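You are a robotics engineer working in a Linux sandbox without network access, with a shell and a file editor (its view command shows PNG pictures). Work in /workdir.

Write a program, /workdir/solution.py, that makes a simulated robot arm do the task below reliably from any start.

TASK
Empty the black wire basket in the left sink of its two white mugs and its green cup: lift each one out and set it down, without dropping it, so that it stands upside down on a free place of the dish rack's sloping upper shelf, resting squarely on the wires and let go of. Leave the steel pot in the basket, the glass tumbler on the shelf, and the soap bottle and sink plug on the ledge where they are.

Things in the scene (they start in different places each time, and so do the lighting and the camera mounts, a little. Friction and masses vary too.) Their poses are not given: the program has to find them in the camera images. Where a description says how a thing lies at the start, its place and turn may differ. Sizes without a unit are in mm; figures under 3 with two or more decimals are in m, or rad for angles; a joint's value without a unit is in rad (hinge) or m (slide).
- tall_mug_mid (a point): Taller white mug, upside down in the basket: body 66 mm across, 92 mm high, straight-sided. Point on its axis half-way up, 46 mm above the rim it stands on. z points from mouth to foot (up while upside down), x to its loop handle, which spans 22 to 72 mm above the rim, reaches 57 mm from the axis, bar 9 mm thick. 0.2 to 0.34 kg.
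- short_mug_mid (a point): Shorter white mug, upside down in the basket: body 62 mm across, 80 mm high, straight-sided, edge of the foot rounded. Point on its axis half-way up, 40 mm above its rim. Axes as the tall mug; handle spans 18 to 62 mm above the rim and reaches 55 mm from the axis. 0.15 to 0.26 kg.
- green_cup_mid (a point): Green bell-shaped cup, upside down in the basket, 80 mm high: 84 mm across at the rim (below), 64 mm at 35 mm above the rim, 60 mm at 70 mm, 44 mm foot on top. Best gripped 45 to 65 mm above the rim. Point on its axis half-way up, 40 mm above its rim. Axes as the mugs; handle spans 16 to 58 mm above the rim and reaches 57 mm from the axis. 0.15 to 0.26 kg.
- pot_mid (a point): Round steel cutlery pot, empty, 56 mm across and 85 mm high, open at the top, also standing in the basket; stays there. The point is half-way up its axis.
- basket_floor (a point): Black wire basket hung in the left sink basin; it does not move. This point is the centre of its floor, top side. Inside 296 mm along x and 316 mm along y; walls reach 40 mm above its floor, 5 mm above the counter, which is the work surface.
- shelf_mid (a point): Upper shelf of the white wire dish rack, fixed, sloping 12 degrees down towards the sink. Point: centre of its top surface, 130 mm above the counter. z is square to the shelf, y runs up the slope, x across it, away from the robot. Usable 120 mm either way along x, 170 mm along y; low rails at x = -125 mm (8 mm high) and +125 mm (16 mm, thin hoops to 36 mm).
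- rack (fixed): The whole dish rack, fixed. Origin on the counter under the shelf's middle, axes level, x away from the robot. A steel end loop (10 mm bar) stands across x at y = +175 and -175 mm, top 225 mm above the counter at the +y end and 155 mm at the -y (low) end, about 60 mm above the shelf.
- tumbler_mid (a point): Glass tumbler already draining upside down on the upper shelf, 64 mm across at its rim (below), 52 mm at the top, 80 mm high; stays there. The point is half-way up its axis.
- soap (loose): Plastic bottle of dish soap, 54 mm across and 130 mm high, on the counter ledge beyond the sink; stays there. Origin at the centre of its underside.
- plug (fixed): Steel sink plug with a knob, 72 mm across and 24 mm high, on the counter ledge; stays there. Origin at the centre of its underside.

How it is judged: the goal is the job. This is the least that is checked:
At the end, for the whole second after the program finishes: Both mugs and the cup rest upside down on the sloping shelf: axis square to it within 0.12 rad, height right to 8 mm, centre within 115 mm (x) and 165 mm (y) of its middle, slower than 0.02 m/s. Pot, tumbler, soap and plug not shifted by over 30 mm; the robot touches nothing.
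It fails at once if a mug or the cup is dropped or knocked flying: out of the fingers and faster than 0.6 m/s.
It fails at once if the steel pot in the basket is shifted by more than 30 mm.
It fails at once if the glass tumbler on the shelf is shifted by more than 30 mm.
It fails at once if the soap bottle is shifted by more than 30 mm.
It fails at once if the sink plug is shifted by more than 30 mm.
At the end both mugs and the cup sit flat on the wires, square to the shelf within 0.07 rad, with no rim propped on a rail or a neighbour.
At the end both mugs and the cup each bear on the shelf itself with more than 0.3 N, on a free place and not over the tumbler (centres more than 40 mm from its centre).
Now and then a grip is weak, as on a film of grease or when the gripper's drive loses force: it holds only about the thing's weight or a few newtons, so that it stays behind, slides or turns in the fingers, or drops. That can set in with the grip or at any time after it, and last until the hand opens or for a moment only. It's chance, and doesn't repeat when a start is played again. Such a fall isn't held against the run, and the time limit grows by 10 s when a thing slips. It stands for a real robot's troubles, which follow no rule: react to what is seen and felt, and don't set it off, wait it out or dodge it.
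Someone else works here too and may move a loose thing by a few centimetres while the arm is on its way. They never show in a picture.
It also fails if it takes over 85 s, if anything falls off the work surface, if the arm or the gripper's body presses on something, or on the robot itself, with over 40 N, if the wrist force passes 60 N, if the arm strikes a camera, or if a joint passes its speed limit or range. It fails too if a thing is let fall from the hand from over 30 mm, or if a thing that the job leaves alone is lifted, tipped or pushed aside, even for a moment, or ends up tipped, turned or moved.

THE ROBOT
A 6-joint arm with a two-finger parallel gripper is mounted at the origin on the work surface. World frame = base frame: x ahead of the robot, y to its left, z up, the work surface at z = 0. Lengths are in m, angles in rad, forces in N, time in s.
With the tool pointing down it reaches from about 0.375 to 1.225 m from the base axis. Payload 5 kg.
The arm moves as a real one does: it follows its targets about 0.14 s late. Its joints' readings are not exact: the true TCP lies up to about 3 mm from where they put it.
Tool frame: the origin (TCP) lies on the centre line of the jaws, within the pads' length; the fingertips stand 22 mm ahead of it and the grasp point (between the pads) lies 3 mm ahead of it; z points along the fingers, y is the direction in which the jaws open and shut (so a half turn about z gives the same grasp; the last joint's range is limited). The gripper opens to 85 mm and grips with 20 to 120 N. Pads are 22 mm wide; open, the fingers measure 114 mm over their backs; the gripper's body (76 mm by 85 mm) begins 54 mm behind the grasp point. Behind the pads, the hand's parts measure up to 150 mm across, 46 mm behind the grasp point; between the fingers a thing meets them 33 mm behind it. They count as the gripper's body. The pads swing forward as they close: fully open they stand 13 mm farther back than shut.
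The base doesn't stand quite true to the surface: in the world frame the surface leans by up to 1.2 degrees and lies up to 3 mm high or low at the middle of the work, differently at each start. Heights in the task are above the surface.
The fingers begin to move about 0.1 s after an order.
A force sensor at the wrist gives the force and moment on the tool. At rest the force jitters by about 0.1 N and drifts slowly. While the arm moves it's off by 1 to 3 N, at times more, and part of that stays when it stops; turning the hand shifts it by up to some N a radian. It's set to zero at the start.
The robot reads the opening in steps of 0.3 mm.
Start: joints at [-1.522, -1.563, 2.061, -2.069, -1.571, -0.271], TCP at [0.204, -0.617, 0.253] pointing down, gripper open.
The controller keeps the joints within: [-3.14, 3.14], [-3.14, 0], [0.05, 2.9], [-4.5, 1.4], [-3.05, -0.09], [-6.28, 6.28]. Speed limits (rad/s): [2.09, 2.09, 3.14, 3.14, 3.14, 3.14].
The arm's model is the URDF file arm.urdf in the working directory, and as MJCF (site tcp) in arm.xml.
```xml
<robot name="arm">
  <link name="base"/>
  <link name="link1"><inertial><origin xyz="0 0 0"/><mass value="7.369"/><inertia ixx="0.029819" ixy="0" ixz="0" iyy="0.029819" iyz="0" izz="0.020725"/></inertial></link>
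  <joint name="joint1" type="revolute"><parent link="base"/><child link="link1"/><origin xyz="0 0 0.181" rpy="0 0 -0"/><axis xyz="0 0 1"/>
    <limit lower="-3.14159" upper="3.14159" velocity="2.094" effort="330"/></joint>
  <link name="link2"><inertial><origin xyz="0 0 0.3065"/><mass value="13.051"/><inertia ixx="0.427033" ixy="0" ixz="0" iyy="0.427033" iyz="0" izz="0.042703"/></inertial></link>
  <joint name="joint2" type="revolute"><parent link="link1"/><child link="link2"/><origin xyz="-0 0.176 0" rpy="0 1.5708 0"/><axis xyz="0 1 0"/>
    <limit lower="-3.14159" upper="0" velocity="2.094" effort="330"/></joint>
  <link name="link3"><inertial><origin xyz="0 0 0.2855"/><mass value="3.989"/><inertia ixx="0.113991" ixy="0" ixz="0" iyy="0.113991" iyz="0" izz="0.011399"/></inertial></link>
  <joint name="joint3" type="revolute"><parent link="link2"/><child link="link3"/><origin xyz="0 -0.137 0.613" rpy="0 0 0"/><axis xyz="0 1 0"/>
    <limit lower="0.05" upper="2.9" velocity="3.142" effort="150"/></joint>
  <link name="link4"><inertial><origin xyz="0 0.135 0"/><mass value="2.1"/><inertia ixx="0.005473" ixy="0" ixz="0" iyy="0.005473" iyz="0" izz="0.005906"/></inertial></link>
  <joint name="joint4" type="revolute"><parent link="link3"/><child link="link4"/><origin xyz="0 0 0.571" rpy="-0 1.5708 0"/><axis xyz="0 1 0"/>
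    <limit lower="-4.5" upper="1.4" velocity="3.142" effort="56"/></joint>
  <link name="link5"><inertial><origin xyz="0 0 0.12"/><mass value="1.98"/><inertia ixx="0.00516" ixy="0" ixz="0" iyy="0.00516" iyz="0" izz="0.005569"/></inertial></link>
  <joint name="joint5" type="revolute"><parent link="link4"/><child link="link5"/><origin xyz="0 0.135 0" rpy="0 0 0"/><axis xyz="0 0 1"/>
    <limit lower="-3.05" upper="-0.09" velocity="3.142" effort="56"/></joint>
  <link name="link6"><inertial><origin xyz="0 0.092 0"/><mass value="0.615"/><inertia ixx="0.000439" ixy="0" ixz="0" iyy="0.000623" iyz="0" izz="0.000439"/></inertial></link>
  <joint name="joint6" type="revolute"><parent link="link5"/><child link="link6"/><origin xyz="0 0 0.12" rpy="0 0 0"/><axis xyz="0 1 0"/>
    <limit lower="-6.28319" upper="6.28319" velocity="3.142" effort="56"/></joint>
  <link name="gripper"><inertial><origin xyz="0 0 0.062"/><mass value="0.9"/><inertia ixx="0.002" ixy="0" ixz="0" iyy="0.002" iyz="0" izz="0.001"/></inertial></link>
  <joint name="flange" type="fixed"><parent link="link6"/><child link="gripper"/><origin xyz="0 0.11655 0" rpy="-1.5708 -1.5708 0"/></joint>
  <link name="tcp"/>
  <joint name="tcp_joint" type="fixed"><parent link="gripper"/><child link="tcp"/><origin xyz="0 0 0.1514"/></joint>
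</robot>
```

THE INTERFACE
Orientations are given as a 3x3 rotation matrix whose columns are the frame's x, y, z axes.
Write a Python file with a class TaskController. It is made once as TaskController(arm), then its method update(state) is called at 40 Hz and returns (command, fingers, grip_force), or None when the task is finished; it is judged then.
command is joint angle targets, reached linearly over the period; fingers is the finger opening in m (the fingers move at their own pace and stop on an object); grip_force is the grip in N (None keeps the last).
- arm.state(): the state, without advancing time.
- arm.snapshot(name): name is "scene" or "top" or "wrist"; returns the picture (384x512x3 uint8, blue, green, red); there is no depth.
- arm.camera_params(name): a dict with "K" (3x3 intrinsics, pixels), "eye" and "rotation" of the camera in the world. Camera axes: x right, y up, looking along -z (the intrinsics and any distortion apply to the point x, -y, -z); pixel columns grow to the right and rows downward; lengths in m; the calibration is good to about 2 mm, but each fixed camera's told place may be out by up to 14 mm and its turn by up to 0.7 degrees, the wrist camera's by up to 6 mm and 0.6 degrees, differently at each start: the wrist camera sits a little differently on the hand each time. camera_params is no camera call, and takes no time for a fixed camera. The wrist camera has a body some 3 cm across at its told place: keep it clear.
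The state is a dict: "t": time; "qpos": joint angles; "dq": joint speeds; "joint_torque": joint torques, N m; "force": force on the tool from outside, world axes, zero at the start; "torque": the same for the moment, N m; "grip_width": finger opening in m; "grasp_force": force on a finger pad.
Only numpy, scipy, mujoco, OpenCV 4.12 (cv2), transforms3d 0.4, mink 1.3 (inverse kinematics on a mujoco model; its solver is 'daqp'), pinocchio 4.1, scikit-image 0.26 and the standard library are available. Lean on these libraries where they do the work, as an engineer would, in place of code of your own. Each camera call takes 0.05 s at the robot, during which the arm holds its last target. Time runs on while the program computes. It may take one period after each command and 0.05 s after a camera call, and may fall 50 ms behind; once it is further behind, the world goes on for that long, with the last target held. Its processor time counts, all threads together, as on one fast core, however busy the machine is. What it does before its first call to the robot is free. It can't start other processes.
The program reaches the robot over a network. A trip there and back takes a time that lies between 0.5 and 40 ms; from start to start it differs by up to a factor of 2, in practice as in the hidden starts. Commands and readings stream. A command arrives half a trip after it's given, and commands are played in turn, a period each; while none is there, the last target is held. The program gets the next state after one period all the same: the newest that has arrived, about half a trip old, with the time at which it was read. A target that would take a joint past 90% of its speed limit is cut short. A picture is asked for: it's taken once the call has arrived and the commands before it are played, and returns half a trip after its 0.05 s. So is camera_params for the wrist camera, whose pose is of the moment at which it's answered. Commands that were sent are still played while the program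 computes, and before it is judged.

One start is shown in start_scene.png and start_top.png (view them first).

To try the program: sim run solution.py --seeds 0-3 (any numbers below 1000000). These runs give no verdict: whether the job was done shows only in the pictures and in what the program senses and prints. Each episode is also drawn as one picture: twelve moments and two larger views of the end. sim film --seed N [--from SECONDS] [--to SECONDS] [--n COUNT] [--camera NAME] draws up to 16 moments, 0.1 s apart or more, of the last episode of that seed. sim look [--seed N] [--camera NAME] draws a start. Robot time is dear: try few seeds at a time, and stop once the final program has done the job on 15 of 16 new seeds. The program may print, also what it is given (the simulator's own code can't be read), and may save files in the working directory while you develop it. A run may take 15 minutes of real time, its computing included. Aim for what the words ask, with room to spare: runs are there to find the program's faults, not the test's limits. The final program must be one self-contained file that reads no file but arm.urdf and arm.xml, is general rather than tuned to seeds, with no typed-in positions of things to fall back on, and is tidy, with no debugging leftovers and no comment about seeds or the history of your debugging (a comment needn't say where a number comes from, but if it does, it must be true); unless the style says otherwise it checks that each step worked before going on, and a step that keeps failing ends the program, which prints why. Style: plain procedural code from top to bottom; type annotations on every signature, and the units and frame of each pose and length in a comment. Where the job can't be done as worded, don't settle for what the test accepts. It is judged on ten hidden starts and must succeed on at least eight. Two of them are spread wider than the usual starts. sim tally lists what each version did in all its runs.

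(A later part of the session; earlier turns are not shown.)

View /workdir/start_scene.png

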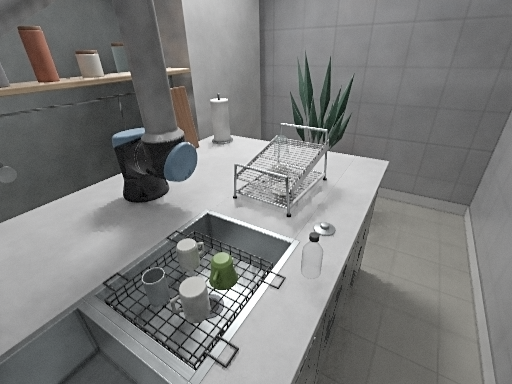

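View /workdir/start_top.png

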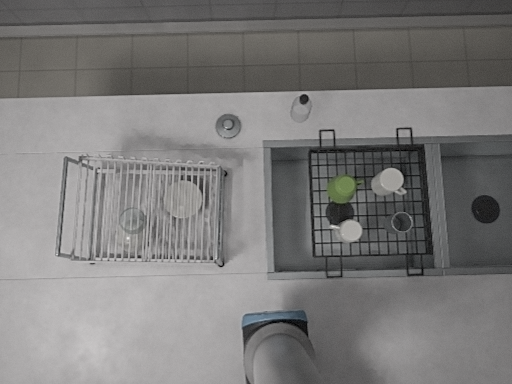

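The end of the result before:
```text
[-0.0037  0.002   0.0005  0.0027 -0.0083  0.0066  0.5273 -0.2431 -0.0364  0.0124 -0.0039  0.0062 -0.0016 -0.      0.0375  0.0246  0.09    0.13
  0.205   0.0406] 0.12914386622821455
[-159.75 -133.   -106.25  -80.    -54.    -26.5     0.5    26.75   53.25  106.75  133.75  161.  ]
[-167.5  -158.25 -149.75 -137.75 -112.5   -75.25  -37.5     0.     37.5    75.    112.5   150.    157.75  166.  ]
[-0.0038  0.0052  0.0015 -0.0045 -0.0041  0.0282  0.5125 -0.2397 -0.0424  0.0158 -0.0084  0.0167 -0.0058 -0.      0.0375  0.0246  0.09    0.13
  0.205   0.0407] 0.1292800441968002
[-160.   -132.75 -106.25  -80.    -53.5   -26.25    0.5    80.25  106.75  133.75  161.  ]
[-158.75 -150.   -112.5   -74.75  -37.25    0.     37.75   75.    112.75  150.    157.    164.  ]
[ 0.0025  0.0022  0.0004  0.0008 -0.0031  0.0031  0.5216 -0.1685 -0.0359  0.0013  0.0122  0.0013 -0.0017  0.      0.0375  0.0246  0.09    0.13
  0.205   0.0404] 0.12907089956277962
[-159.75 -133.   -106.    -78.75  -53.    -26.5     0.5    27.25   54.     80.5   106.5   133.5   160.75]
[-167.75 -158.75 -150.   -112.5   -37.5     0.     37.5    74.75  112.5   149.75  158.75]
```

```bash
cd /workdir; cat > m2.py <<'E'
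import pickle,glob,cv2,numpy as np,sys
from scipy.optimize import least_squares
from scipy.spatial.transform import Rotation as Rot
np.set_printoptions(precision=4,suppress=True,linewidth=150)
o=pickle.load(open(sorted(glob.glob('d/p1*'))[0],'rb'))
x=np.array([-0.0037,0.002,0.0005,0.0027,-0.0083,0.0066])
def proj(c,P):
    R=c['rotation']; e=c['eye']+R@x[:3]; R=R@Rot.from_rotvec(x[3:6]).as_matrix()
    q=(P-e)@R*[1,-1,-1]; q=q[...,:2]/q[...,2:]
    return q*c['K'][0,0]+c['K'][:2,2]
# hand-picked loop corners (mosaic pixels)
pts=[((-1,1),{4:(742-512,416-384),5:(1193-1024,561-384),6:(153,858-768),7:(800-512,1040-768)}),
((1,1),{4:(977-512,425-384),7:(584-512,1033-768)}),
((-1,-1),{4:(747-512,679-384),5:(1465-1024,555-384),6:(471,917-768),3:(226,654-384)}),
((1,-1),{4:(884-512,682-384),6:(427,794-768)})]
Q=[]
for n,d in pts:
    r=least_squares(lambda P:np.concatenate([proj(o['views'][k][1],P)-u for k,u in d.items()]),[.5,.2,.15]);print(n,r.x,r.fun);Q.append(r.x)
Q=np.array(Q);c=Q.mean(0);print(np.linalg.norm(Q[1]-Q[0]),np.linalg.norm(Q[3]-Q[2]),np.linalg.norm((Q[2]-Q[0])[:2]))
d=Q[0]+Q[1]-Q[2]-Q[3];yaw=np.arctan2(-d[0],d[1]);R=Rot.from_rotvec([.0124,-.0039,0]).as_matrix()@Rot.from_euler('z',yaw).as_matrix();c[2]-=.185;print(c,yaw)
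S=Rot.from_euler('x',.2094).as_matrix()
a=np.arange(-.22,.22,.0005)
G=(np.stack([*np.meshgrid(a,a),np.zeros((len(a),)*2)-.0015],-1)@S.T+[0,0,.13])@R.T+c
I=[cv2.remap(o['views'][k][0],proj(o['views'][k][1],G).astype(np.float32),None,2)[:,100:-100] for k in (3,4,6,7,5)]
I.append(np.mean(I,0).astype(np.uint8))
for i in I:
    for k in range(40,880,100): i[k,:20]=(0,0,255)
    for k in (90,340,590): i[:,k][::8]=(0,0,255)
cv2.imwrite('v.png',np.vstack([np.hstack(I[:3]),np.hstack(I[3:])]))
from scipy.signal import find_peaks
p=I[-1][:,150:500].astype(float).mean((1,2));print(a[find_peaks(p,prominence=3,distance=8)[0]]*1000)
E
python m2.py
```

View /workdir/v.png

```text
(-1, 1) [0.4701 0.3693 0.2351] [-0.7564 -0.0096 -1.1473 -0.3752 -0.4695 -0.5671  0.0159 -1.8951]
(1, 1) [0.6936 0.3645 0.2347] [-1.2257 -0.4963 -1.3072 -0.0688]
(-1, -1) [0.4637 0.0155 0.1516] [ 0.1575  1.7303 -0.5285 -0.877  -0.4094  0.289  -0.5913 -0.2384]
(1, -1) [0.6824 0.0161 0.1562] [-0.1127  0.591  -0.496   0.0301]
0.22353836932737473 0.2187432312645778 0.3538974159885946
[0.5775 0.1914 0.0094] -0.02497793147633161
[-175.  -160.  -144.  -128.5 -112.5  -97.   -81.5  -66.   -50.   -34.   -19.    -3.5    5.5   13.    28.5   44.5   52.    60.5   67.5   75.5   83.
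   92.    97.5  108.   117.   123.5  131.   140.   155.5  162.5  171.   175.5  199.   206.5]
```

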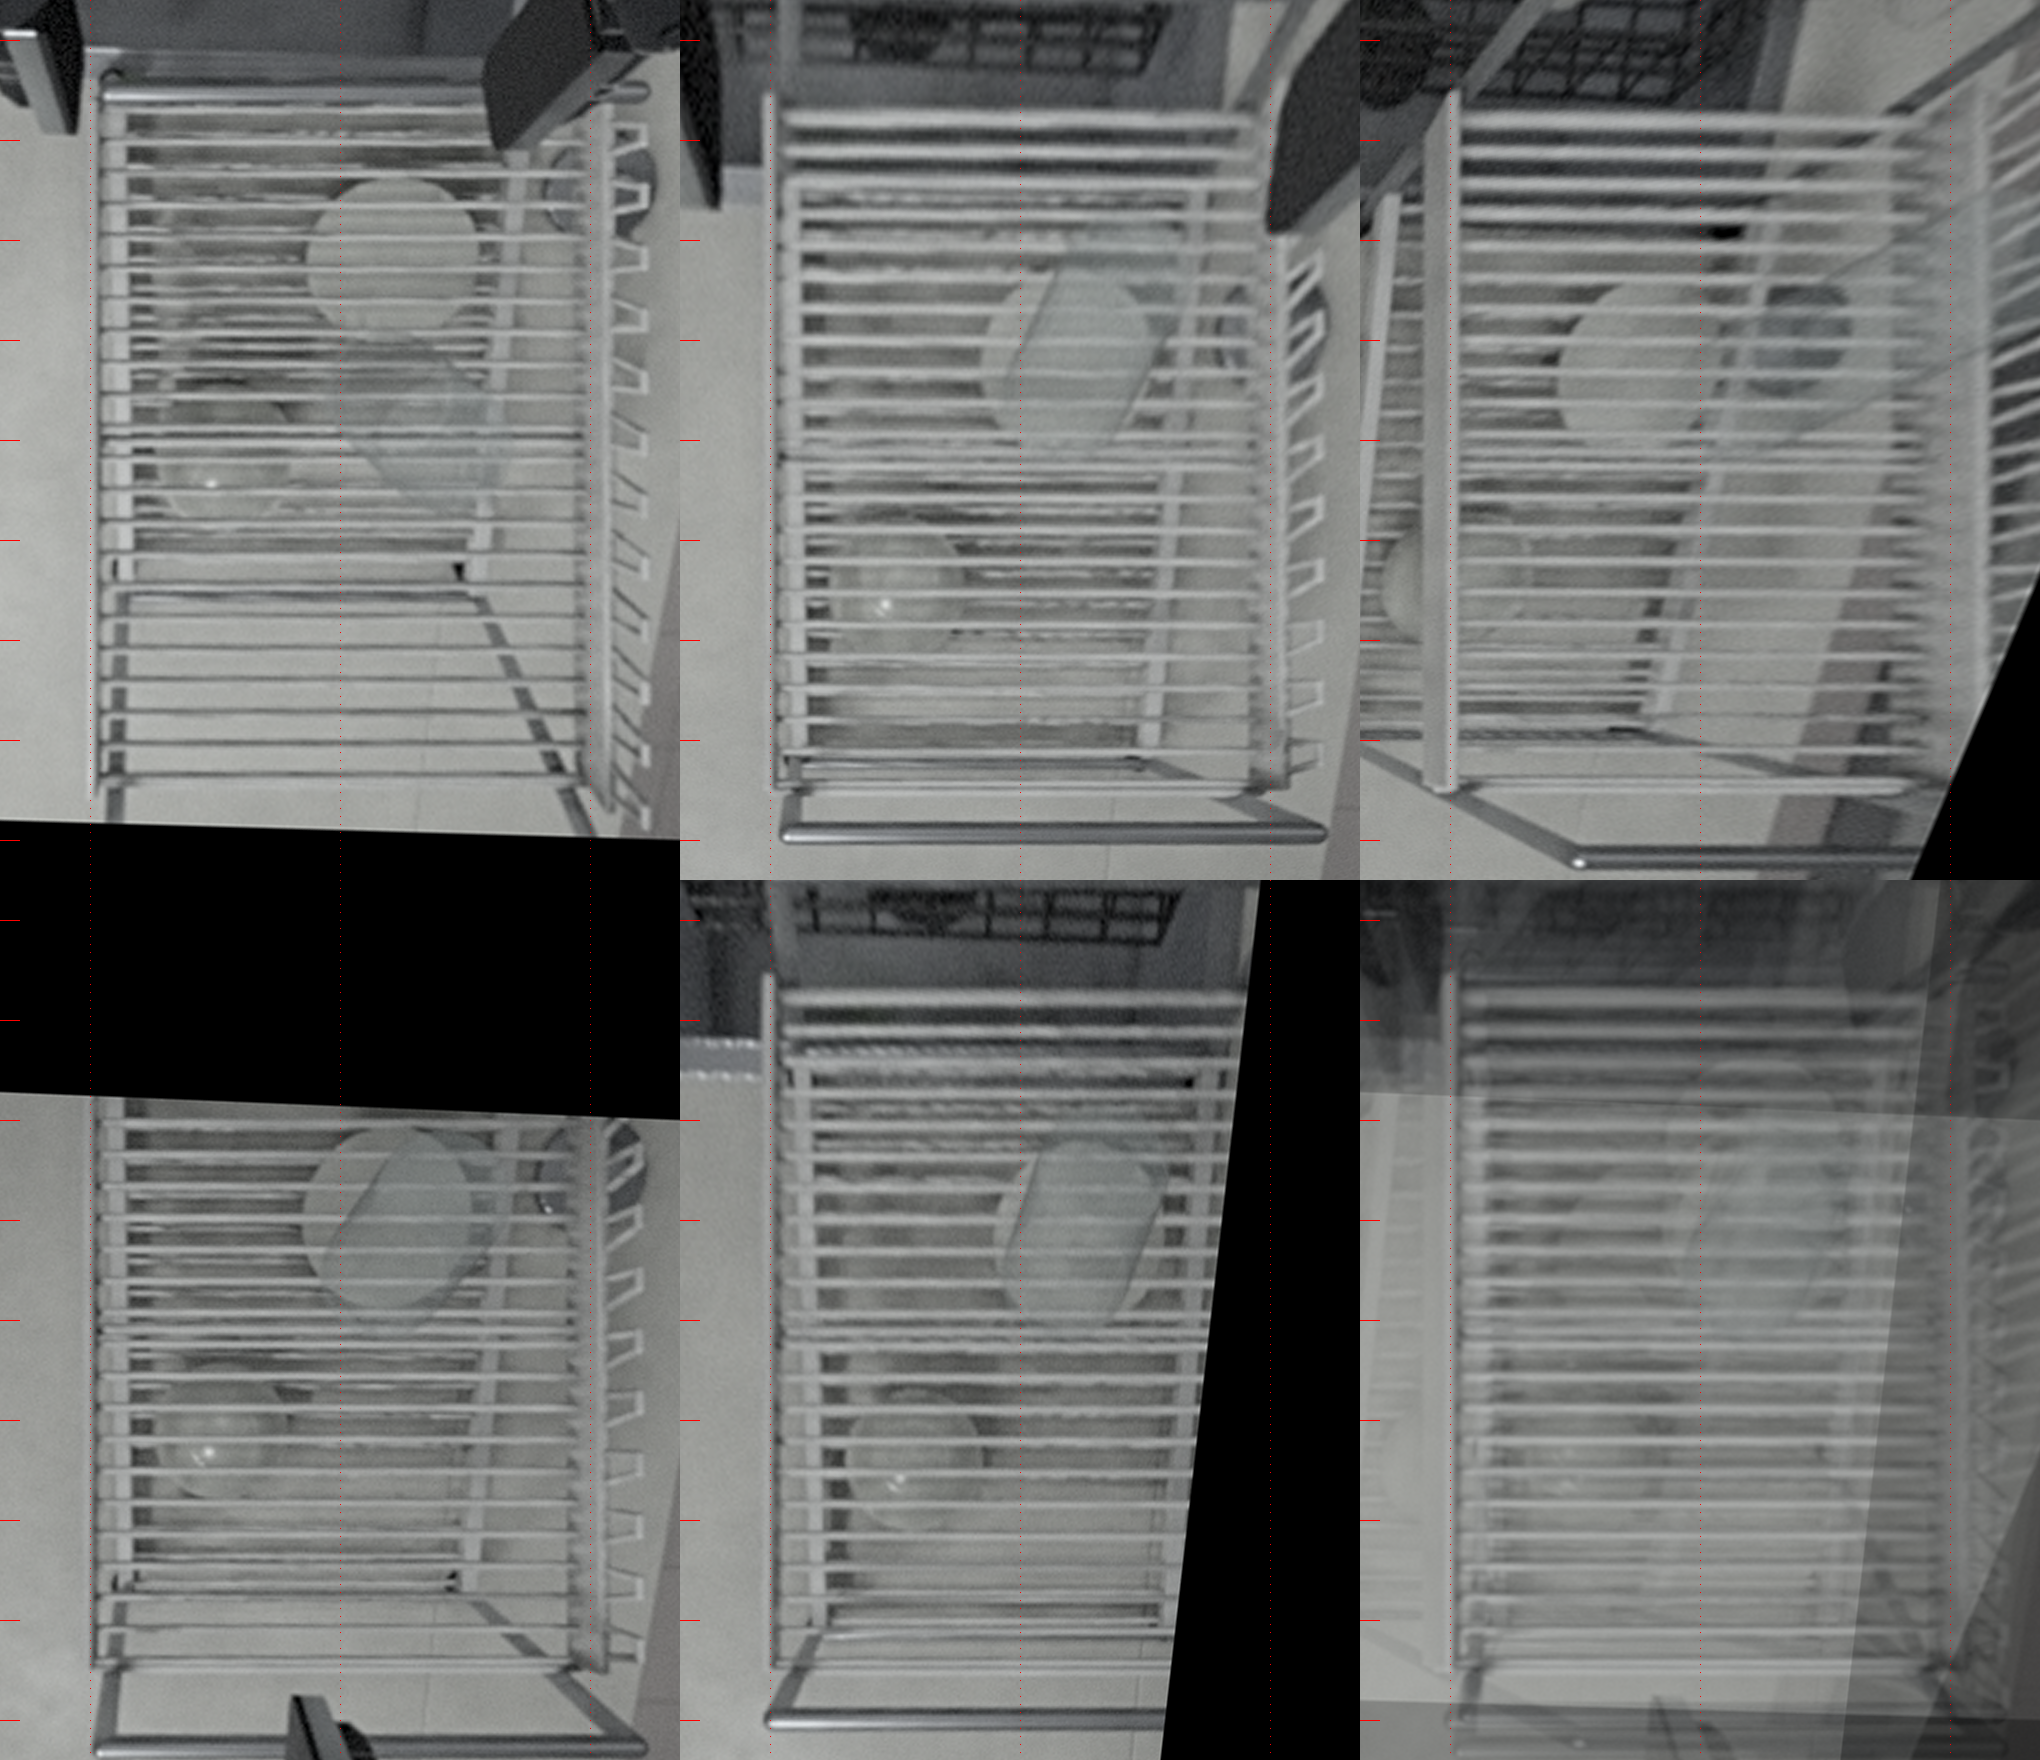

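```bash
cd /workdir; cat > solution.py <<'E'
"""Move two mugs and a cup, upside down, from the sink basket to the dish rack's sloping shelf.

Lengths are in m, angles in rad, forces in N, times in s. A "frame" is a 4x4 matrix that takes
its own coordinates to the world (robot base) frame, unless a comment names another parent.
The "hand frame" lies at the TCP with x as the tool's x and z pointing back up the fingers.
A vessel's frame lies at the centre of what it stands on, z up its axis and x to its handle.
"""
from dataclasses import dataclass, field
from itertools import combinations
from typing import Any, Callable, Generator, NamedTuple, Optional

import cv2
import mink
import mujoco
import numpy as np
from scipy.optimize import least_squares
from scipy.spatial.transform import Rotation

Array = np.ndarray
Command = tuple[Array, float, float]  # joint targets (rad), finger opening (m), grip (N)
Steps = Generator[Command, dict, Any]  # yields commands, is sent the robot's states

cv2.setNumThreads(1)


class JobFailed(Exception):
    """A step keeps failing; the message says why."""


class Kind(NamedTuple):
    name: str
    colour: str  # "white", "green", "steel" or "glass"
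    height: float  # m
    radius: float  # m, widest part of the body
    rings: tuple  # (radius, height) in m, vessel frame: the circles that make its outline
    handle: tuple = ()  # (bottom, top, reach) in m, vessel frame
    width: float = 0.0  # m, across the body where it is gripped


class View(NamedTuple):
    log: Array  # logarithm of the blue, green and red picture
    seen: Array  # 1 where the picture is not covered by the hand
    K: Array  # intrinsics, pixels
    camera: Array  # frame of the camera: x right, y down, z ahead


@dataclass
class Robot:
    arm: Any
    state: dict
    kinematics: mink.Configuration
    goal: Array  # last commanded hand pose: x, y, z (m), lean about x, y and yaw (rad), world
    joints: Array  # last commanded joint angles, rad
    opening: float  # last commanded finger opening, m
    K: Array = field(default_factory=lambda: np.eye(3))  # wrist camera intrinsics, pixels
    mount: Array = field(default_factory=lambda: np.eye(4))  # wrist camera in the hand frame


@dataclass
class Scene:
    basket: Array  # frame at the centre of the basket's floor
    rack: Array  # frame on the counter under the shelf's middle
    shelf: Array  # frame at the centre of the shelf's top, z square to it
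    things: dict  # Kind -> vessel frame


TALL = Kind("tall mug", "white", 0.092, 0.033, ((0.033, 0.090), (0.032, 0.092)),
            (0.022, 0.072, 0.057), 0.066)
SHORT = Kind("short mug", "white", 0.080, 0.031, ((0.031, 0.073), (0.0295, 0.078), (0.026, 0.080)),
             (0.018, 0.062, 0.055), 0.062)
CUP = Kind("green cup", "green", 0.080, 0.042,
           ((0.042, 0.001), (0.032, 0.035), (0.030, 0.070), (0.022, 0.080)),
           (0.016, 0.058, 0.057), 0.063)
POT = Kind("pot", "steel", 0.085, 0.028, ((0.027, 0.085),))
TUMBLER = Kind("tumbler", "glass", 0.080, 0.032, ((0.032, 0.0), (0.026, 0.080)))
CARGO = (TALL, SHORT, CUP)

BASKET_DEPTH = 0.035  # m, basket floor below the counter
SHELF_HEIGHT = 0.130  # m, shelf's middle above the counter
SHELF_SLOPE = np.radians(12)  # rad
LOOPS = ((0.175, 0.225), (-0.175, 0.155))  # m, rack frame: y and height of the end loops
LOOP_HALF_WIDTH = 0.110  # m, rack frame x

PERIOD = 0.025  # s
OPEN = 0.085  # m, finger opening
GRIP_FORCE = 50.0  # N
GRIP_DEPTH = 0.022  # m, TCP below the top of a gripped vessel
FLIP = np.diag([1.0, -1.0, -1.0, 1.0])  # half turn about x


# ---------------------------------------------------------------- frames

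def frame(x: float = 0.0, y: float = 0.0, z: float = 0.0,
          lean_x: float = 0.0, lean_y: float = 0.0, yaw: float = 0.0) -> Array:
    """Frame at x, y, z (m), turned by yaw and then leant about the parent's x and y (rad)."""
    result = np.eye(4)
    result[:3, :3] = (cv2.Rodrigues(np.array([lean_x, lean_y, 0.0]))[0]
                      @ cv2.Rodrigues(np.array([0.0, 0.0, yaw]))[0])
    result[:3, 3] = x, y, z
    return result


def pose_of(given: Array) -> Array:
    """The six arguments of frame() (m, rad) that make the given frame."""
    axis = np.cross([0.0, 0.0, 1.0], given[:3, 2])
    lean = axis * np.arccos(np.clip(given[2, 2], -1, 1)) / max(np.linalg.norm(axis), 1e-9)
    turn = Rotation.from_rotvec(-lean).as_matrix() @ given[:3, :3]
    return np.r_[given[:3, 3], lean[:2], np.arctan2(turn[1, 0], turn[0, 0])]


def apply(transform: Array, points: Array) -> Array:
    """Points (m, last axis xyz) taken from a frame to its parent."""
    return points @ transform[:3, :3].T + transform[:3, 3]


def within(parent: Array, child: Array) -> Array:
    """The child frame expressed in the parent frame."""
    return np.linalg.inv(parent) @ child


def wrap(angle: Array) -> Array:
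    """Angle (rad) brought into -pi..pi."""
    return (angle + np.pi) % (2 * np.pi) - np.pi


def grid(half_x: float, half_y: float, step: float) -> Array:
    """Points (m) of a centred rectangular grid in the plane z = 0, one to a row."""
    x, y = np.meshgrid(*(np.arange(-round(half / step), round(half / step) + 1) * step
                         for half in (half_x, half_y)))
    return np.stack([x.ravel(), y.ravel(), np.zeros(x.size)], axis=1)


def spokes(count: int) -> Array:
    """Unit vectors spread evenly round the z axis."""
    angle = np.arange(count) * 2 * np.pi / count
    return np.stack([np.cos(angle), np.sin(angle), np.zeros(count)], axis=1)


def along(segments: list, step: float) -> tuple[Array, Array]:
    """Points (m) about a step apart on the line segments, and the unit direction at each."""
    points, directions = [], []
    for start, end in np.array(segments, dtype=float):
        length = np.linalg.norm(end - start)
        count = max(2, round(length / step))
        points.append(np.linspace(start, end, count))
        directions.append(np.tile((end - start) / length, (count, 1)))
    return np.vstack(points), np.vstack(directions)


# ---------------------------------------------------------------- pictures

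def camera_frame(params: dict) -> Array:
    """Frame of a camera (x right, y down, z ahead) from its told parameters."""
    told = np.eye(4)
    told[:3, :3], told[:3, 3] = params["rotation"], params["eye"]
    return told @ FLIP


def make_view(picture: Array, K: Array, camera: Array, on_wrist: bool) -> View:
    """A picture made ready for measuring; camera is its frame."""
    seen = np.ones(picture.shape[:2], np.float32)
    if on_wrist:
        seen[240:] = 0
        seen[240:315, 225:352] = 1  # pixels: the gap between the open fingers
    smooth = cv2.GaussianBlur(picture.astype(np.float32), (0, 0), 0.7)
    return View(np.log(smooth + 10), seen, K, camera)


def project(view: View, points: Array) -> Array:
    """Pixels at which world points (m) appear."""
    rays = (points - view.camera[:3, 3]) @ (view.camera[:3, :3] @ view.K.T)
    return rays[..., :2] / np.maximum(rays[..., 2:], 1e-3)


def sample(image: Array, pixels: Array) -> Array:
    """Image values at an (n, m, 2) array of pixels; zero outside the picture."""
    pixels = pixels.astype(np.float32)
    return np.concatenate([cv2.remap(image, pixels[i:i + 30000], None, cv2.INTER_LINEAR)
                           for i in range(0, len(pixels), 30000)])


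def grey(view: View) -> Array:
    """Logarithm of the brightness."""
    return cv2.transform(view.log, np.full((1, 3), 1 / 3))


def shade(view: View, colour: str) -> Array:
    """Image in which things of the colour are brighter than what lies round them."""
    blue, green, red = cv2.split(view.log)
    if colour == "green":
        return 1.5 * (green - blue) + 0.5 * (green - red)
    if colour == "glass":  # the glass tints what is behind it cyan
        return cv2.GaussianBlur(cv2.merge([blue - red, green - red]), (0, 0), 1.5)
    return blue


def dark_lines(view: View) -> Array:
    """Image that is bright along thin dark lines."""
    image = grey(view)
    return (cv2.GaussianBlur(image, (0, 0), 2.0) - image) * view.seen


# ---------------------------------------------------------------- finding the basket and the rack

def basket_wires() -> tuple[Array, Array]:
    """Points (m, basket frame) and directions of the floor's wires and the four hangers."""
    segments = [[(x, -0.145, -0.0015), (x, 0.145, -0.0015)] for x in np.linspace(-0.15, 0.15, 9)[1:-1]]
    segments += [[(-0.135, y, -0.0015), (0.135, y, -0.0015)] for y in np.linspace(-0.16, 0.16, 13)[1:-1]]
    floor = along(segments, 0.021)
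    segments = []
    for sx in (-1, 1):
        for sy in (-1, 1):
            corners = [(sx * x, sy * y, 0.039) for x, y in
                       ((0.165, 0.09), (0.205, 0.09), (0.205, 0.13), (0.165, 0.13))]
            segments += zip(corners, corners[1:])
    hangers = along(segments, 0.004)
    return np.vstack([floor[0], hangers[0]]), np.vstack([floor[1], hangers[1]])


def rack_bars() -> tuple[Array, Array]:
    """Points (m, rack frame) and directions of the two steel end loops."""
    segments = []
    for y, height in LOOPS:
        left, right = (-LOOP_HALF_WIDTH, y, height), (LOOP_HALF_WIDTH, y, height)
        segments += [[left, right], [left, (left[0], y, 0.03)], [right, (right[0], y, 0.03)]]
    return along(segments, 0.008)


def normals(view: View, points: Array, directions: Array) -> Array:
    """Unit vectors in the picture square to lines through world points (m)."""
    tangent = project(view, points + 0.001 * directions) - project(view, points)
    return tangent[..., ::-1] * (1, -1) / (np.linalg.norm(tangent, axis=-1, keepdims=True) + 1e-9)


def wire_response(view: View, image: Array, pixels: Array, across: Array, depth: Array) -> Array:
    """How much each pixel looks like a black wire; image is from dark_lines()."""
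    return sample(image, pixels)


def bar_response(view: View, image: Array, pixels: Array, across: Array, depth: Array) -> Array:
    """How much each pixel looks like the middle of a 10 mm bar at the depth (m); image is grey."""
    half = view.K[0, 0] * 0.005 / depth[..., None]  # pixels
    steps = [np.abs(sample(image, pixels + side * (half + 1) * across)
                    - sample(image, pixels + side * (half - 1) * across)) for side in (-1, 1)]
    inside = sample(cv2.erode(view.seen, np.ones((13, 13)), borderValue=0), pixels)
    return np.sqrt(np.minimum(steps[0], 0.3) * np.minimum(steps[1], 0.3)) * inside


def depth_of(view: View, points: Array) -> Array:
    """Distance (m) of world points ahead of the camera."""
    return (points - view.camera[:3, 3]) @ view.camera[:3, 2]


def search_lines(views: list[View], images: list[Array], response: Callable, lines: tuple,
                 guess: Array, shifts: Array, turns: Array) -> Array:
    """The frame, among the shifts (m) and turns (rad) of the guess, whose lines match best."""
    scores = np.zeros((len(turns), len(shifts)))
    for row, turn in zip(scores, turns):
        turned = guess @ frame(yaw=turn)
        points, directions = apply(turned, lines[0]), lines[1] @ turned[:3, :3].T
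        moved = points + (shifts @ guess[:3, :3].T)[:, None]
        for view, image in zip(views, images):
            row += response(view, image, project(view, moved), normals(view, points, directions),
                            depth_of(view, points)).mean(axis=1)
    turn, shift = np.unravel_index(scores.argmax(), scores.shape)
    return guess @ frame(*shifts[shift], yaw=turns[turn])


def fit_lines(views: list[View], images: list[Array], response: Callable, lines: tuple,
              guesses: list[Array], spread: Array) -> tuple[Array, Array, float]:
    """Fit a line model's frame, and a correction of the camera mount, to the pictures.

    guesses holds the model's rough frame in each view. spread holds the expected errors (m, rad)
    of the last guess and of the mount, six each. Returns the frame, the correction (in the camera
    frame) and the share of the visible model points that lie on a line in the picture.
    """
    def posed(x: Array) -> tuple[Array, list[View]]:
        return guesses[-1] @ frame(*x[:6]), [v._replace(camera=v.camera @ frame(*x[6:])) for v in views]

    def misses(x: Array) -> Array:
        model, cameras = posed(x)
        points = apply(model, lines[0])
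        return np.concatenate([((project(view, points[found]) - target) * across).sum(axis=1)
                               for view, (found, target, across) in zip(cameras, matches)]
                              + [x / spread])

    x, models, cameras = np.zeros(12), guesses, views
    for reach in (4, 3, 2):  # pixels
        offsets = np.arange(-reach, reach + 0.01, 0.125)
        matches, visible = [], 0.0
        for view, image, model in zip(cameras, images, models):
            points = apply(model, lines[0])
            pixels = project(view, points)
            across = normals(view, points, lines[1] @ model[:3, :3].T)
            strength = response(view, image, pixels[:, None] + offsets[:, None] * across[:, None],
                                across[:, None], depth_of(view, points)[:, None])
            best = cv2.GaussianBlur(strength, (0, 0), 3.0, sigmaY=0.01).argmax(axis=1)
            found = (strength.max(axis=1) > 0.04) & (best > 0) & (best < len(offsets) - 1)
            matches.append((found, (pixels + offsets[best, None] * across)[found], across[found]))
            visible += sample(view.seen, pixels[None]).sum()
        solution = least_squares(misses, x, loss="cauchy", f_scale=reach / 4, x_scale=spread, max_nfev=12)
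        x = solution.x
        model, cameras = posed(x)
        models = [model] * len(views)
    return model, frame(*x[6:]), np.sum(np.abs(solution.fun[:-12]) < 1.0) / max(visible, 1.0)


def on_plane(view: View, pixel: Array, height: float) -> Array:
    """World point (m) at the height that is seen at the pixel."""
    ray = view.camera[:3, :3] @ np.linalg.solve(view.K, [pixel[0], pixel[1], 1.0])
    return view.camera[:3, 3] + ray * (height - view.camera[2, 3]) / ray[2]


def rough_basket(top: View) -> Array:
    """Basket frame from the top camera, searched for round the green cup."""
    pixel = cv2.minMaxLoc(cv2.GaussianBlur(shade(top, "green"), (0, 0), 4))[3]
    guess = frame(*on_plane(top, pixel, 0.02)[:2], -BASKET_DEPTH)
    wires = basket_wires()
    return search_lines([top], [dark_lines(top)], wire_response, (wires[0][::2], wires[1][::2]),
                        guess, grid(0.14, 0.14, 0.003), np.zeros(1))


def rough_rack(top: View) -> Array:
    """Rack frame from the top camera: the patch of parallel wires, then its end loops."""
    image = grey(top)
    across, down = (np.minimum(np.abs(cv2.Sobel(image, cv2.CV_32F, *order)), 0.6)
                    for order in ((1, 0), (0, 1)))
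    scale = top.K[0, 0] / (top.camera[2, 3] - SHELF_HEIGHT)  # pixels per m
    stripes = cv2.blur(across - down, (round(0.34 * scale), round(0.24 * scale)))
    guess = frame(*on_plane(top, cv2.minMaxLoc(stripes)[3], SHELF_HEIGHT)[:2])
    bars = rack_bars()
    return search_lines([top], [image], bar_response, (bars[0][::2], bars[1][::2]),
                        guess, grid(0.048, 0.048, 0.004), np.arange(-0.42, 0.43, 0.03))


def measure_basket(views: list[View], guess: Array) -> tuple[Array, Array]:
    """Basket frame and the wrist camera's mount correction (camera frame) from wrist views."""
    wires, images = basket_wires(), [dark_lines(view) for view in views]
    guesses = [search_lines([view], [cv2.GaussianBlur(image, (0, 0), 1.0)], wire_response, wires, guess,
                            grid(0.045, 0.045, 0.003), np.array([-0.015, 0.0, 0.015]))
               for view, image in zip(views, images)]
    spread = np.array([0.02, 0.02, 0.008, 0.02, 0.02, 0.03] + [0.004] * 3 + [0.007] * 3)
    basket, correction, share = fit_lines(views, images, wire_response, wires, guesses, spread)
    print("basket", pose_of(basket).round(4), pose_of(correction).round(4), share)
    if share < 0.4:
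        raise JobFailed("the basket's wires do not match the wrist pictures")
    return basket, correction


def measure_rack(views: list[View], guess: Array) -> Array:
    """Rack frame from wrist views."""
    bars, images = rack_bars(), [grey(view) for view in views]
    guess = search_lines(views, images, bar_response, bars, guess,
                         grid(0.03, 0.03, 0.003), np.arange(-0.045, 0.046, 0.015))
    spread = np.array([0.01, 0.01, 0.004, 0.003, 0.003, 0.02] + [1e-4] * 6)
    rack, _, share = fit_lines(views, images, bar_response, bars, [guess] * len(views), spread)
    print("rack", pose_of(rack).round(4), pose_of(within(guess, rack)).round(4), share)
    if share < 0.25:
        raise JobFailed("the rack's end loops do not match the wrist pictures")
    return rack


# ---------------------------------------------------------------- finding the vessels

def outline(kind: Kind, spots: Array, eye: Array, outwards: Array) -> Array:
    """Outline points, one for each outward direction, of the vessel standing at each spot.

    Spots, the camera's eye and the result are in m, in the frame of what it stands on.
    """
    radii, heights = np.array(kind.rings).T
    offset = (spots - eye) @ outwards.T
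    ring = ((offset[..., None] + radii) / (eye[2] - heights)).argmax(axis=-1)
    return spots[:, None] + radii[ring, None] * outwards + heights[ring, None] * (0, 0, 1)


def vessel_scores(kind: Kind, views: list[View], support: Array, spots: Array, band: float) -> Array:
    """How well the vessel's outline matches, up to 1, at each spot (m, support frame).

    The pictures are compared a band (m) inside and outside the outline.
    """
    outwards = spokes(32)
    total, weight = np.zeros(len(spots)), np.zeros(len(spots))
    for view in views:
        image = shade(view, kind.colour)
        edge = outline(kind, spots, within(support, view.camera)[:3, 3], outwards)
        pixels = [project(view, apply(support, edge + side * band * outwards)) for side in (-1, 1)]
        inner, outer = (sample(image, p) for p in pixels)
        seen = sample(view.seen, pixels[1])
        if kind.colour == "glass":
            match = np.tanh((inner - outer).min(axis=-1) / 0.02)
        elif kind.colour == "steel":
            rim = sample(image, (pixels[0] + pixels[1]) / 2)
            match = np.tanh((rim - np.maximum(inner, outer)) / 0.2)
        else:
            match = np.tanh((inner - outer) / 0.25)
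        if kind.colour == "white":  # the foot is plain, unlike the wires round it
            foot = np.vstack([0.021 * spokes(16), 0.011 * spokes(8)]) + (0, 0, kind.height)
            match -= 3 * sample(image, project(view, apply(support, spots[:, None] + foot))).std(
                axis=1, keepdims=True).clip(0, 0.3)
        total += (match * seen).sum(axis=1)
        weight += seen.sum(axis=1)
    return total / np.maximum(weight, 0.7 * len(outwards) * len(views))


def handle_turn(kind: Kind, views: list[View], vessel: Array) -> float:
    """Direction (rad, about the vessel frame's z) in which the handle stands out."""
    _, top, reach = kind.handle
    outwards = spokes(120)
    sideways = np.cross([0.0, 0.0, 1.0], outwards)[:, None]
    arm = ((0.017, 0.003), (0.014, 0.003), (0.011, 0.004), (0.008, 0.006), (0.005, 0.010))  # m in, down
    points = np.stack([(reach - back) * outwards + (0, 0, top - down) for back, down in arm], axis=1)
    scores = np.zeros(len(outwards))
    for view in views:
        image = shade(view, kind.colour)
        pixels = [project(view, apply(vessel, points + side * sideways))
                  for side in (-0.008, -0.002, 0.002, 0.008)]
        left, inner_left, inner_right, right = (sample(image, p) for p in pixels)
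        foot = sample(image, project(view, apply(vessel, np.array([[[0.0, 0.0, kind.height]]]))))
        bar = np.minimum(inner_left, inner_right)
        match = (np.tanh((bar - left) / 0.3) + np.tanh((bar - right) / 0.3)
                 - np.abs(bar - foot).clip(0, 1))
        seen = sample(view.seen, pixels[1])
        scores += (match * seen - 0.5 * (1 - seen)).mean(axis=1)
    scores += 0.5 * (np.roll(scores, 1) + np.roll(scores, -1))
    return 2 * np.pi * scores.argmax() / len(outwards)


def find_vessel(kind: Kind, views: list[View], support: Array, spots: Array) -> tuple[Array, float]:
    """Vessel frame at the best of the spots (m, support frame), and the score of the match."""
    band = 0.005 if kind.colour == "glass" else 0.0035  # m
    spot = spots[vessel_scores(kind, views, support, spots, band).argmax()]
    spots = spot + grid(0.004, 0.004, 0.0005)
    scores = vessel_scores(kind, views, support, spots, band if kind in (POT, TUMBLER) else 0.002)
    vessel = support @ frame(*spots[scores > scores.max() - 0.02].mean(axis=0))
    if kind.handle:
        vessel = vessel @ frame(yaw=handle_turn(kind, views, vessel))
    return vessel, scores.max()


def find_in_basket(kinds: list[Kind], views: list[View], basket: Array) -> dict:
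    """Vessel frames of those of the kinds that stand in the basket, the surest match first."""
    spots, found = grid(0.124, 0.132, 0.004), {}
    matches = {kind: find_vessel(kind, views, basket, spots) for kind in kinds}
    while matches:
        kind = max(matches, key=lambda k: matches[k][1])
        vessel, score = matches.pop(kind)
        print(kind.name, pose_of(vessel).round(4), round(score, 2))
        if score < 0.25:
            break
        found[kind] = vessel
        spots = spots[np.linalg.norm(spots - within(basket, vessel)[:3, 3], axis=1) > 0.055]
        for other in matches:
            if np.linalg.norm(matches[other][0][:3, 3] - vessel[:3, 3]) < 0.055:
                matches[other] = find_vessel(other, views, basket, spots)
    return found
E
cat > t1.py <<'E'
import pickle,glob,time
from solution import *
np.set_printoptions(suppress=True,linewidth=150)
def draw(v,things,lines):
    im=cv2.resize(np.clip(np.exp(v.log)-10,0,255).astype(np.uint8),None,fx=1.5,fy=1.5)
    def dots(P,c):
        for u in project(v,P): cv2.circle(im,tuple(np.round((u+.5)*1.5-.5).clip(-99,9999).astype(int)),1,c,-1)
    for k,f in things.items():
        dots(apply(f,outline(k,np.zeros((1,3)),within(f,v.camera)[:3,3],spokes(24))[0]),(255,0,0) if k is TALL else (0,0,255))
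        if k.handle: dots(apply(f,np.array([[r,0,k.handle[1]-.003] for r in (.04,.045,.05)])),(255,0,255))
    for f,l in lines: dots(apply(f,l[0]),(0,200,255))
    return im[:470,80:700]
if __name__=='__main__':
  rows=[]
  for f in sorted(glob.glob('d/p1*')):
    o=pickle.load(open(f,'rb'));t=time.process_time()
    top=make_view(o['top'][0],o['top'][1]['K'],camera_frame(o['top'][1]),False)
    V=[make_view(v[0],v[1]['K'],camera_frame(v[1]),True) for v in o['views']]
    b0=rough_basket(top);r0=rough_rack(top);print(pose_of(b0),pose_of(r0),time.process_time()-t)
    b,c=measure_basket(V[:3],b0);print(time.process_time()-t)
    V=[v._replace(camera=v.camera@c) for v in V]
    th=find_in_basket([*CARGO,POT],V[:3],b);print(time.process_time()-t)
    find_in_basket([*CARGO,POT],V[1:2],b)
    g=b@frame(0,0,.035)@within(b0@frame(0,0,.035),r0)
    RV=[V[4],V[5],V[7]]
    r=measure_rack(RV,g);sh=r@frame(0,0,.13,SHELF_SLOPE);print(time.process_time()-t)
    th[TUMBLER],s=find_vessel(TUMBLER,RV,sh,grid(.096,.14,.004));print(s,within(sh,th[TUMBLER])[:3,3],time.process_time()-t)
    for v in RV:
        T,s=find_vessel(TUMBLER,[v],sh,grid(.096,.14,.004));print('  ',s,within(sh,T)[:3,3])
    rows.append(np.hstack([draw(V[1],th,[]),draw(V[4],th,[(r,rack_bars())]),draw(V[6],th,[(r,rack_bars())])]))
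  cv2.imwrite('v.png',np.vstack(rows))
E
OMP_NUM_THREADS=1 python t1.py
```

View /workdir/v.png

```text
[ 0.52653458 -0.24495998 -0.035       0.          0.          0.        ] [ 0.57898755  0.19049621  0.          0.          0.         -0.03      ] 0.254886367
basket [ 0.5272 -0.2428 -0.0354  0.0143 -0.0047  0.005 ] [-0.0039 -0.0025 -0.0004  0.0017  0.0085 -0.0051] 0.6882324047435268
0.404948121
tall mug [ 0.5803 -0.1593 -0.0339  0.0143 -0.0047  2.7801] 0.82
pot [ 0.4673 -0.3026 -0.0365  0.0143 -0.0047  0.005 ] 0.78
short mug [ 0.5631 -0.2914 -0.0359  0.0143 -0.0047  1.4711] 0.72
green cup [ 0.4573 -0.1805 -0.0348  0.0143 -0.0047 -1.2516] 0.71
0.6269219319999999
tall mug [ 0.5803 -0.1596 -0.0339  0.0143 -0.0047  2.7801] 0.85
pot [ 0.4673 -0.3029 -0.0365  0.0143 -0.0047  0.005 ] 0.82
short mug [ 0.563  -0.2922 -0.0359  0.0143 -0.0047  1.4711] 0.73
green cup [ 0.456  -0.1805 -0.0348  0.0143 -0.0047 -1.1993] 0.71
rack [ 0.5705  0.1968  0.0046  0.0153  0.0045 -0.0375] [-0.001   0.0013 -0.0016  0.0005  0.0092  0.0025] 0.44493882091212456
0.8548614999999999
0.5342396066543904 [ 0.02839773 -0.02613636  0.        ] 0.9145761960000001
   0.4280410130818685 [ 0.02822881 -0.02572034  0.        ]
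   0.5646233558654785 [ 0.028625   -0.02566071 -0.        ]
   0.6153384447097778 [ 0.02814423 -0.02725962  0.        ]
[ 0.51835266 -0.23878479 -0.035       0.          0.          0.        ] [0.57469374 0.24791106 0.         0.         0.         0.09      ] 0.165462467
basket [ 0.5125 -0.2396 -0.0421  0.0162 -0.0057  0.0069] [-0.0029 -0.004  -0.0008 -0.0004  0.0011 -0.0192] 0.7193108891863139
0.31924507699999993
pot [ 0.4491 -0.3042 -0.0435  0.0162 -0.0057  0.0069] 0.86
tall mug [ 0.4719 -0.1904 -0.0415  0.0162 -0.0057 -1.5639] 0.82
short mug [ 0.5952 -0.1913 -0.0408  0.0162 -0.0057  2.5726] 0.76
green cup [ 0.5525 -0.295  -0.0428  0.0162 -0.0057 -2.2969] 0.68
0.5392911840000001
pot [ 0.4493 -0.3042 -0.0435  0.0162 -0.0057  0.0069] 0.92
tall mug [ 0.4717 -0.1902 -0.0415  0.0162 -0.0057 -0.8308] 0.85
short mug [ 0.5946 -0.1915 -0.0408  0.0162 -0.0057  2.5726] 0.81
green cup [ 0.5529 -0.2952 -0.0428  0.0162 -0.0057 -2.2969] 0.74
rack [ 0.5541  0.2512  0.0009  0.0161 -0.0042  0.0978] [ 0.0014 -0.0006 -0.0002  0.0001  0.0015  0.0009] 0.533398700821179
0.746266484
0.7068353494008383 [-0.02339773  0.07355682  0.        ] 0.808767692
   0.7676147818565369 [-0.02371277  0.07397872  0.        ]
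   0.7579259872436523 [-0.0232875  0.073625   0.       ]
   0.5969948768615723 [-0.0230641  0.0730641  0.       ]
[ 0.50936165 -0.15219772 -0.035       0.          0.          0.        ] [0.54251194 0.34755388 0.         0.         0.         0.06      ] 0.1555412500000002
basket [ 0.5216 -0.1682 -0.0347  0.0044  0.0136  0.0036] [ 0.0024 -0.0009 -0.0001  0.0042  0.0036 -0.0055] 0.6946564885496184
0.31682558400000005
tall mug [ 0.443  -0.2492 -0.034   0.0044  0.0136 -0.5723] 0.77
pot [ 0.5806 -0.2397 -0.0358  0.0044  0.0136  0.0036] 0.68
green cup [ 0.4493 -0.1203 -0.0335  0.0044  0.0136  0.6319] 0.66
short mug [ 0.5902 -0.0784 -0.0352  0.0044  0.0136  2.4122] 0.64
0.542990707
tall mug [ 0.4431 -0.2493 -0.034   0.0044  0.0136 -0.5723] 0.76
short mug [ 0.5903 -0.0782 -0.0352  0.0044  0.0136  2.4122] 0.74
green cup [ 0.449  -0.1207 -0.0335  0.0044  0.0136  0.6843] 0.68
pot [ 0.5807 -0.2398 -0.0358  0.0044  0.0136  0.0036] 0.67
rack [0.5359 0.3421 0.0025 0.0544 0.0158 0.0614] [ 0.0011  0.0057  0.0002  0.05   -0.001  -0.0018] 0.5916030534351145
0.8546832270000002
0.5240386227766672 [ 0.00787778 -0.07814444  0.        ] 0.924586798
   0.47011682391166687 [ 0.00830612 -0.07803061  0.        ]
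   0.5503453016281128 [ 0.00775 -0.07825 -0.     ]
   0.5523098707199097 [ 0.0079186  -0.07824419  0.        ]
```

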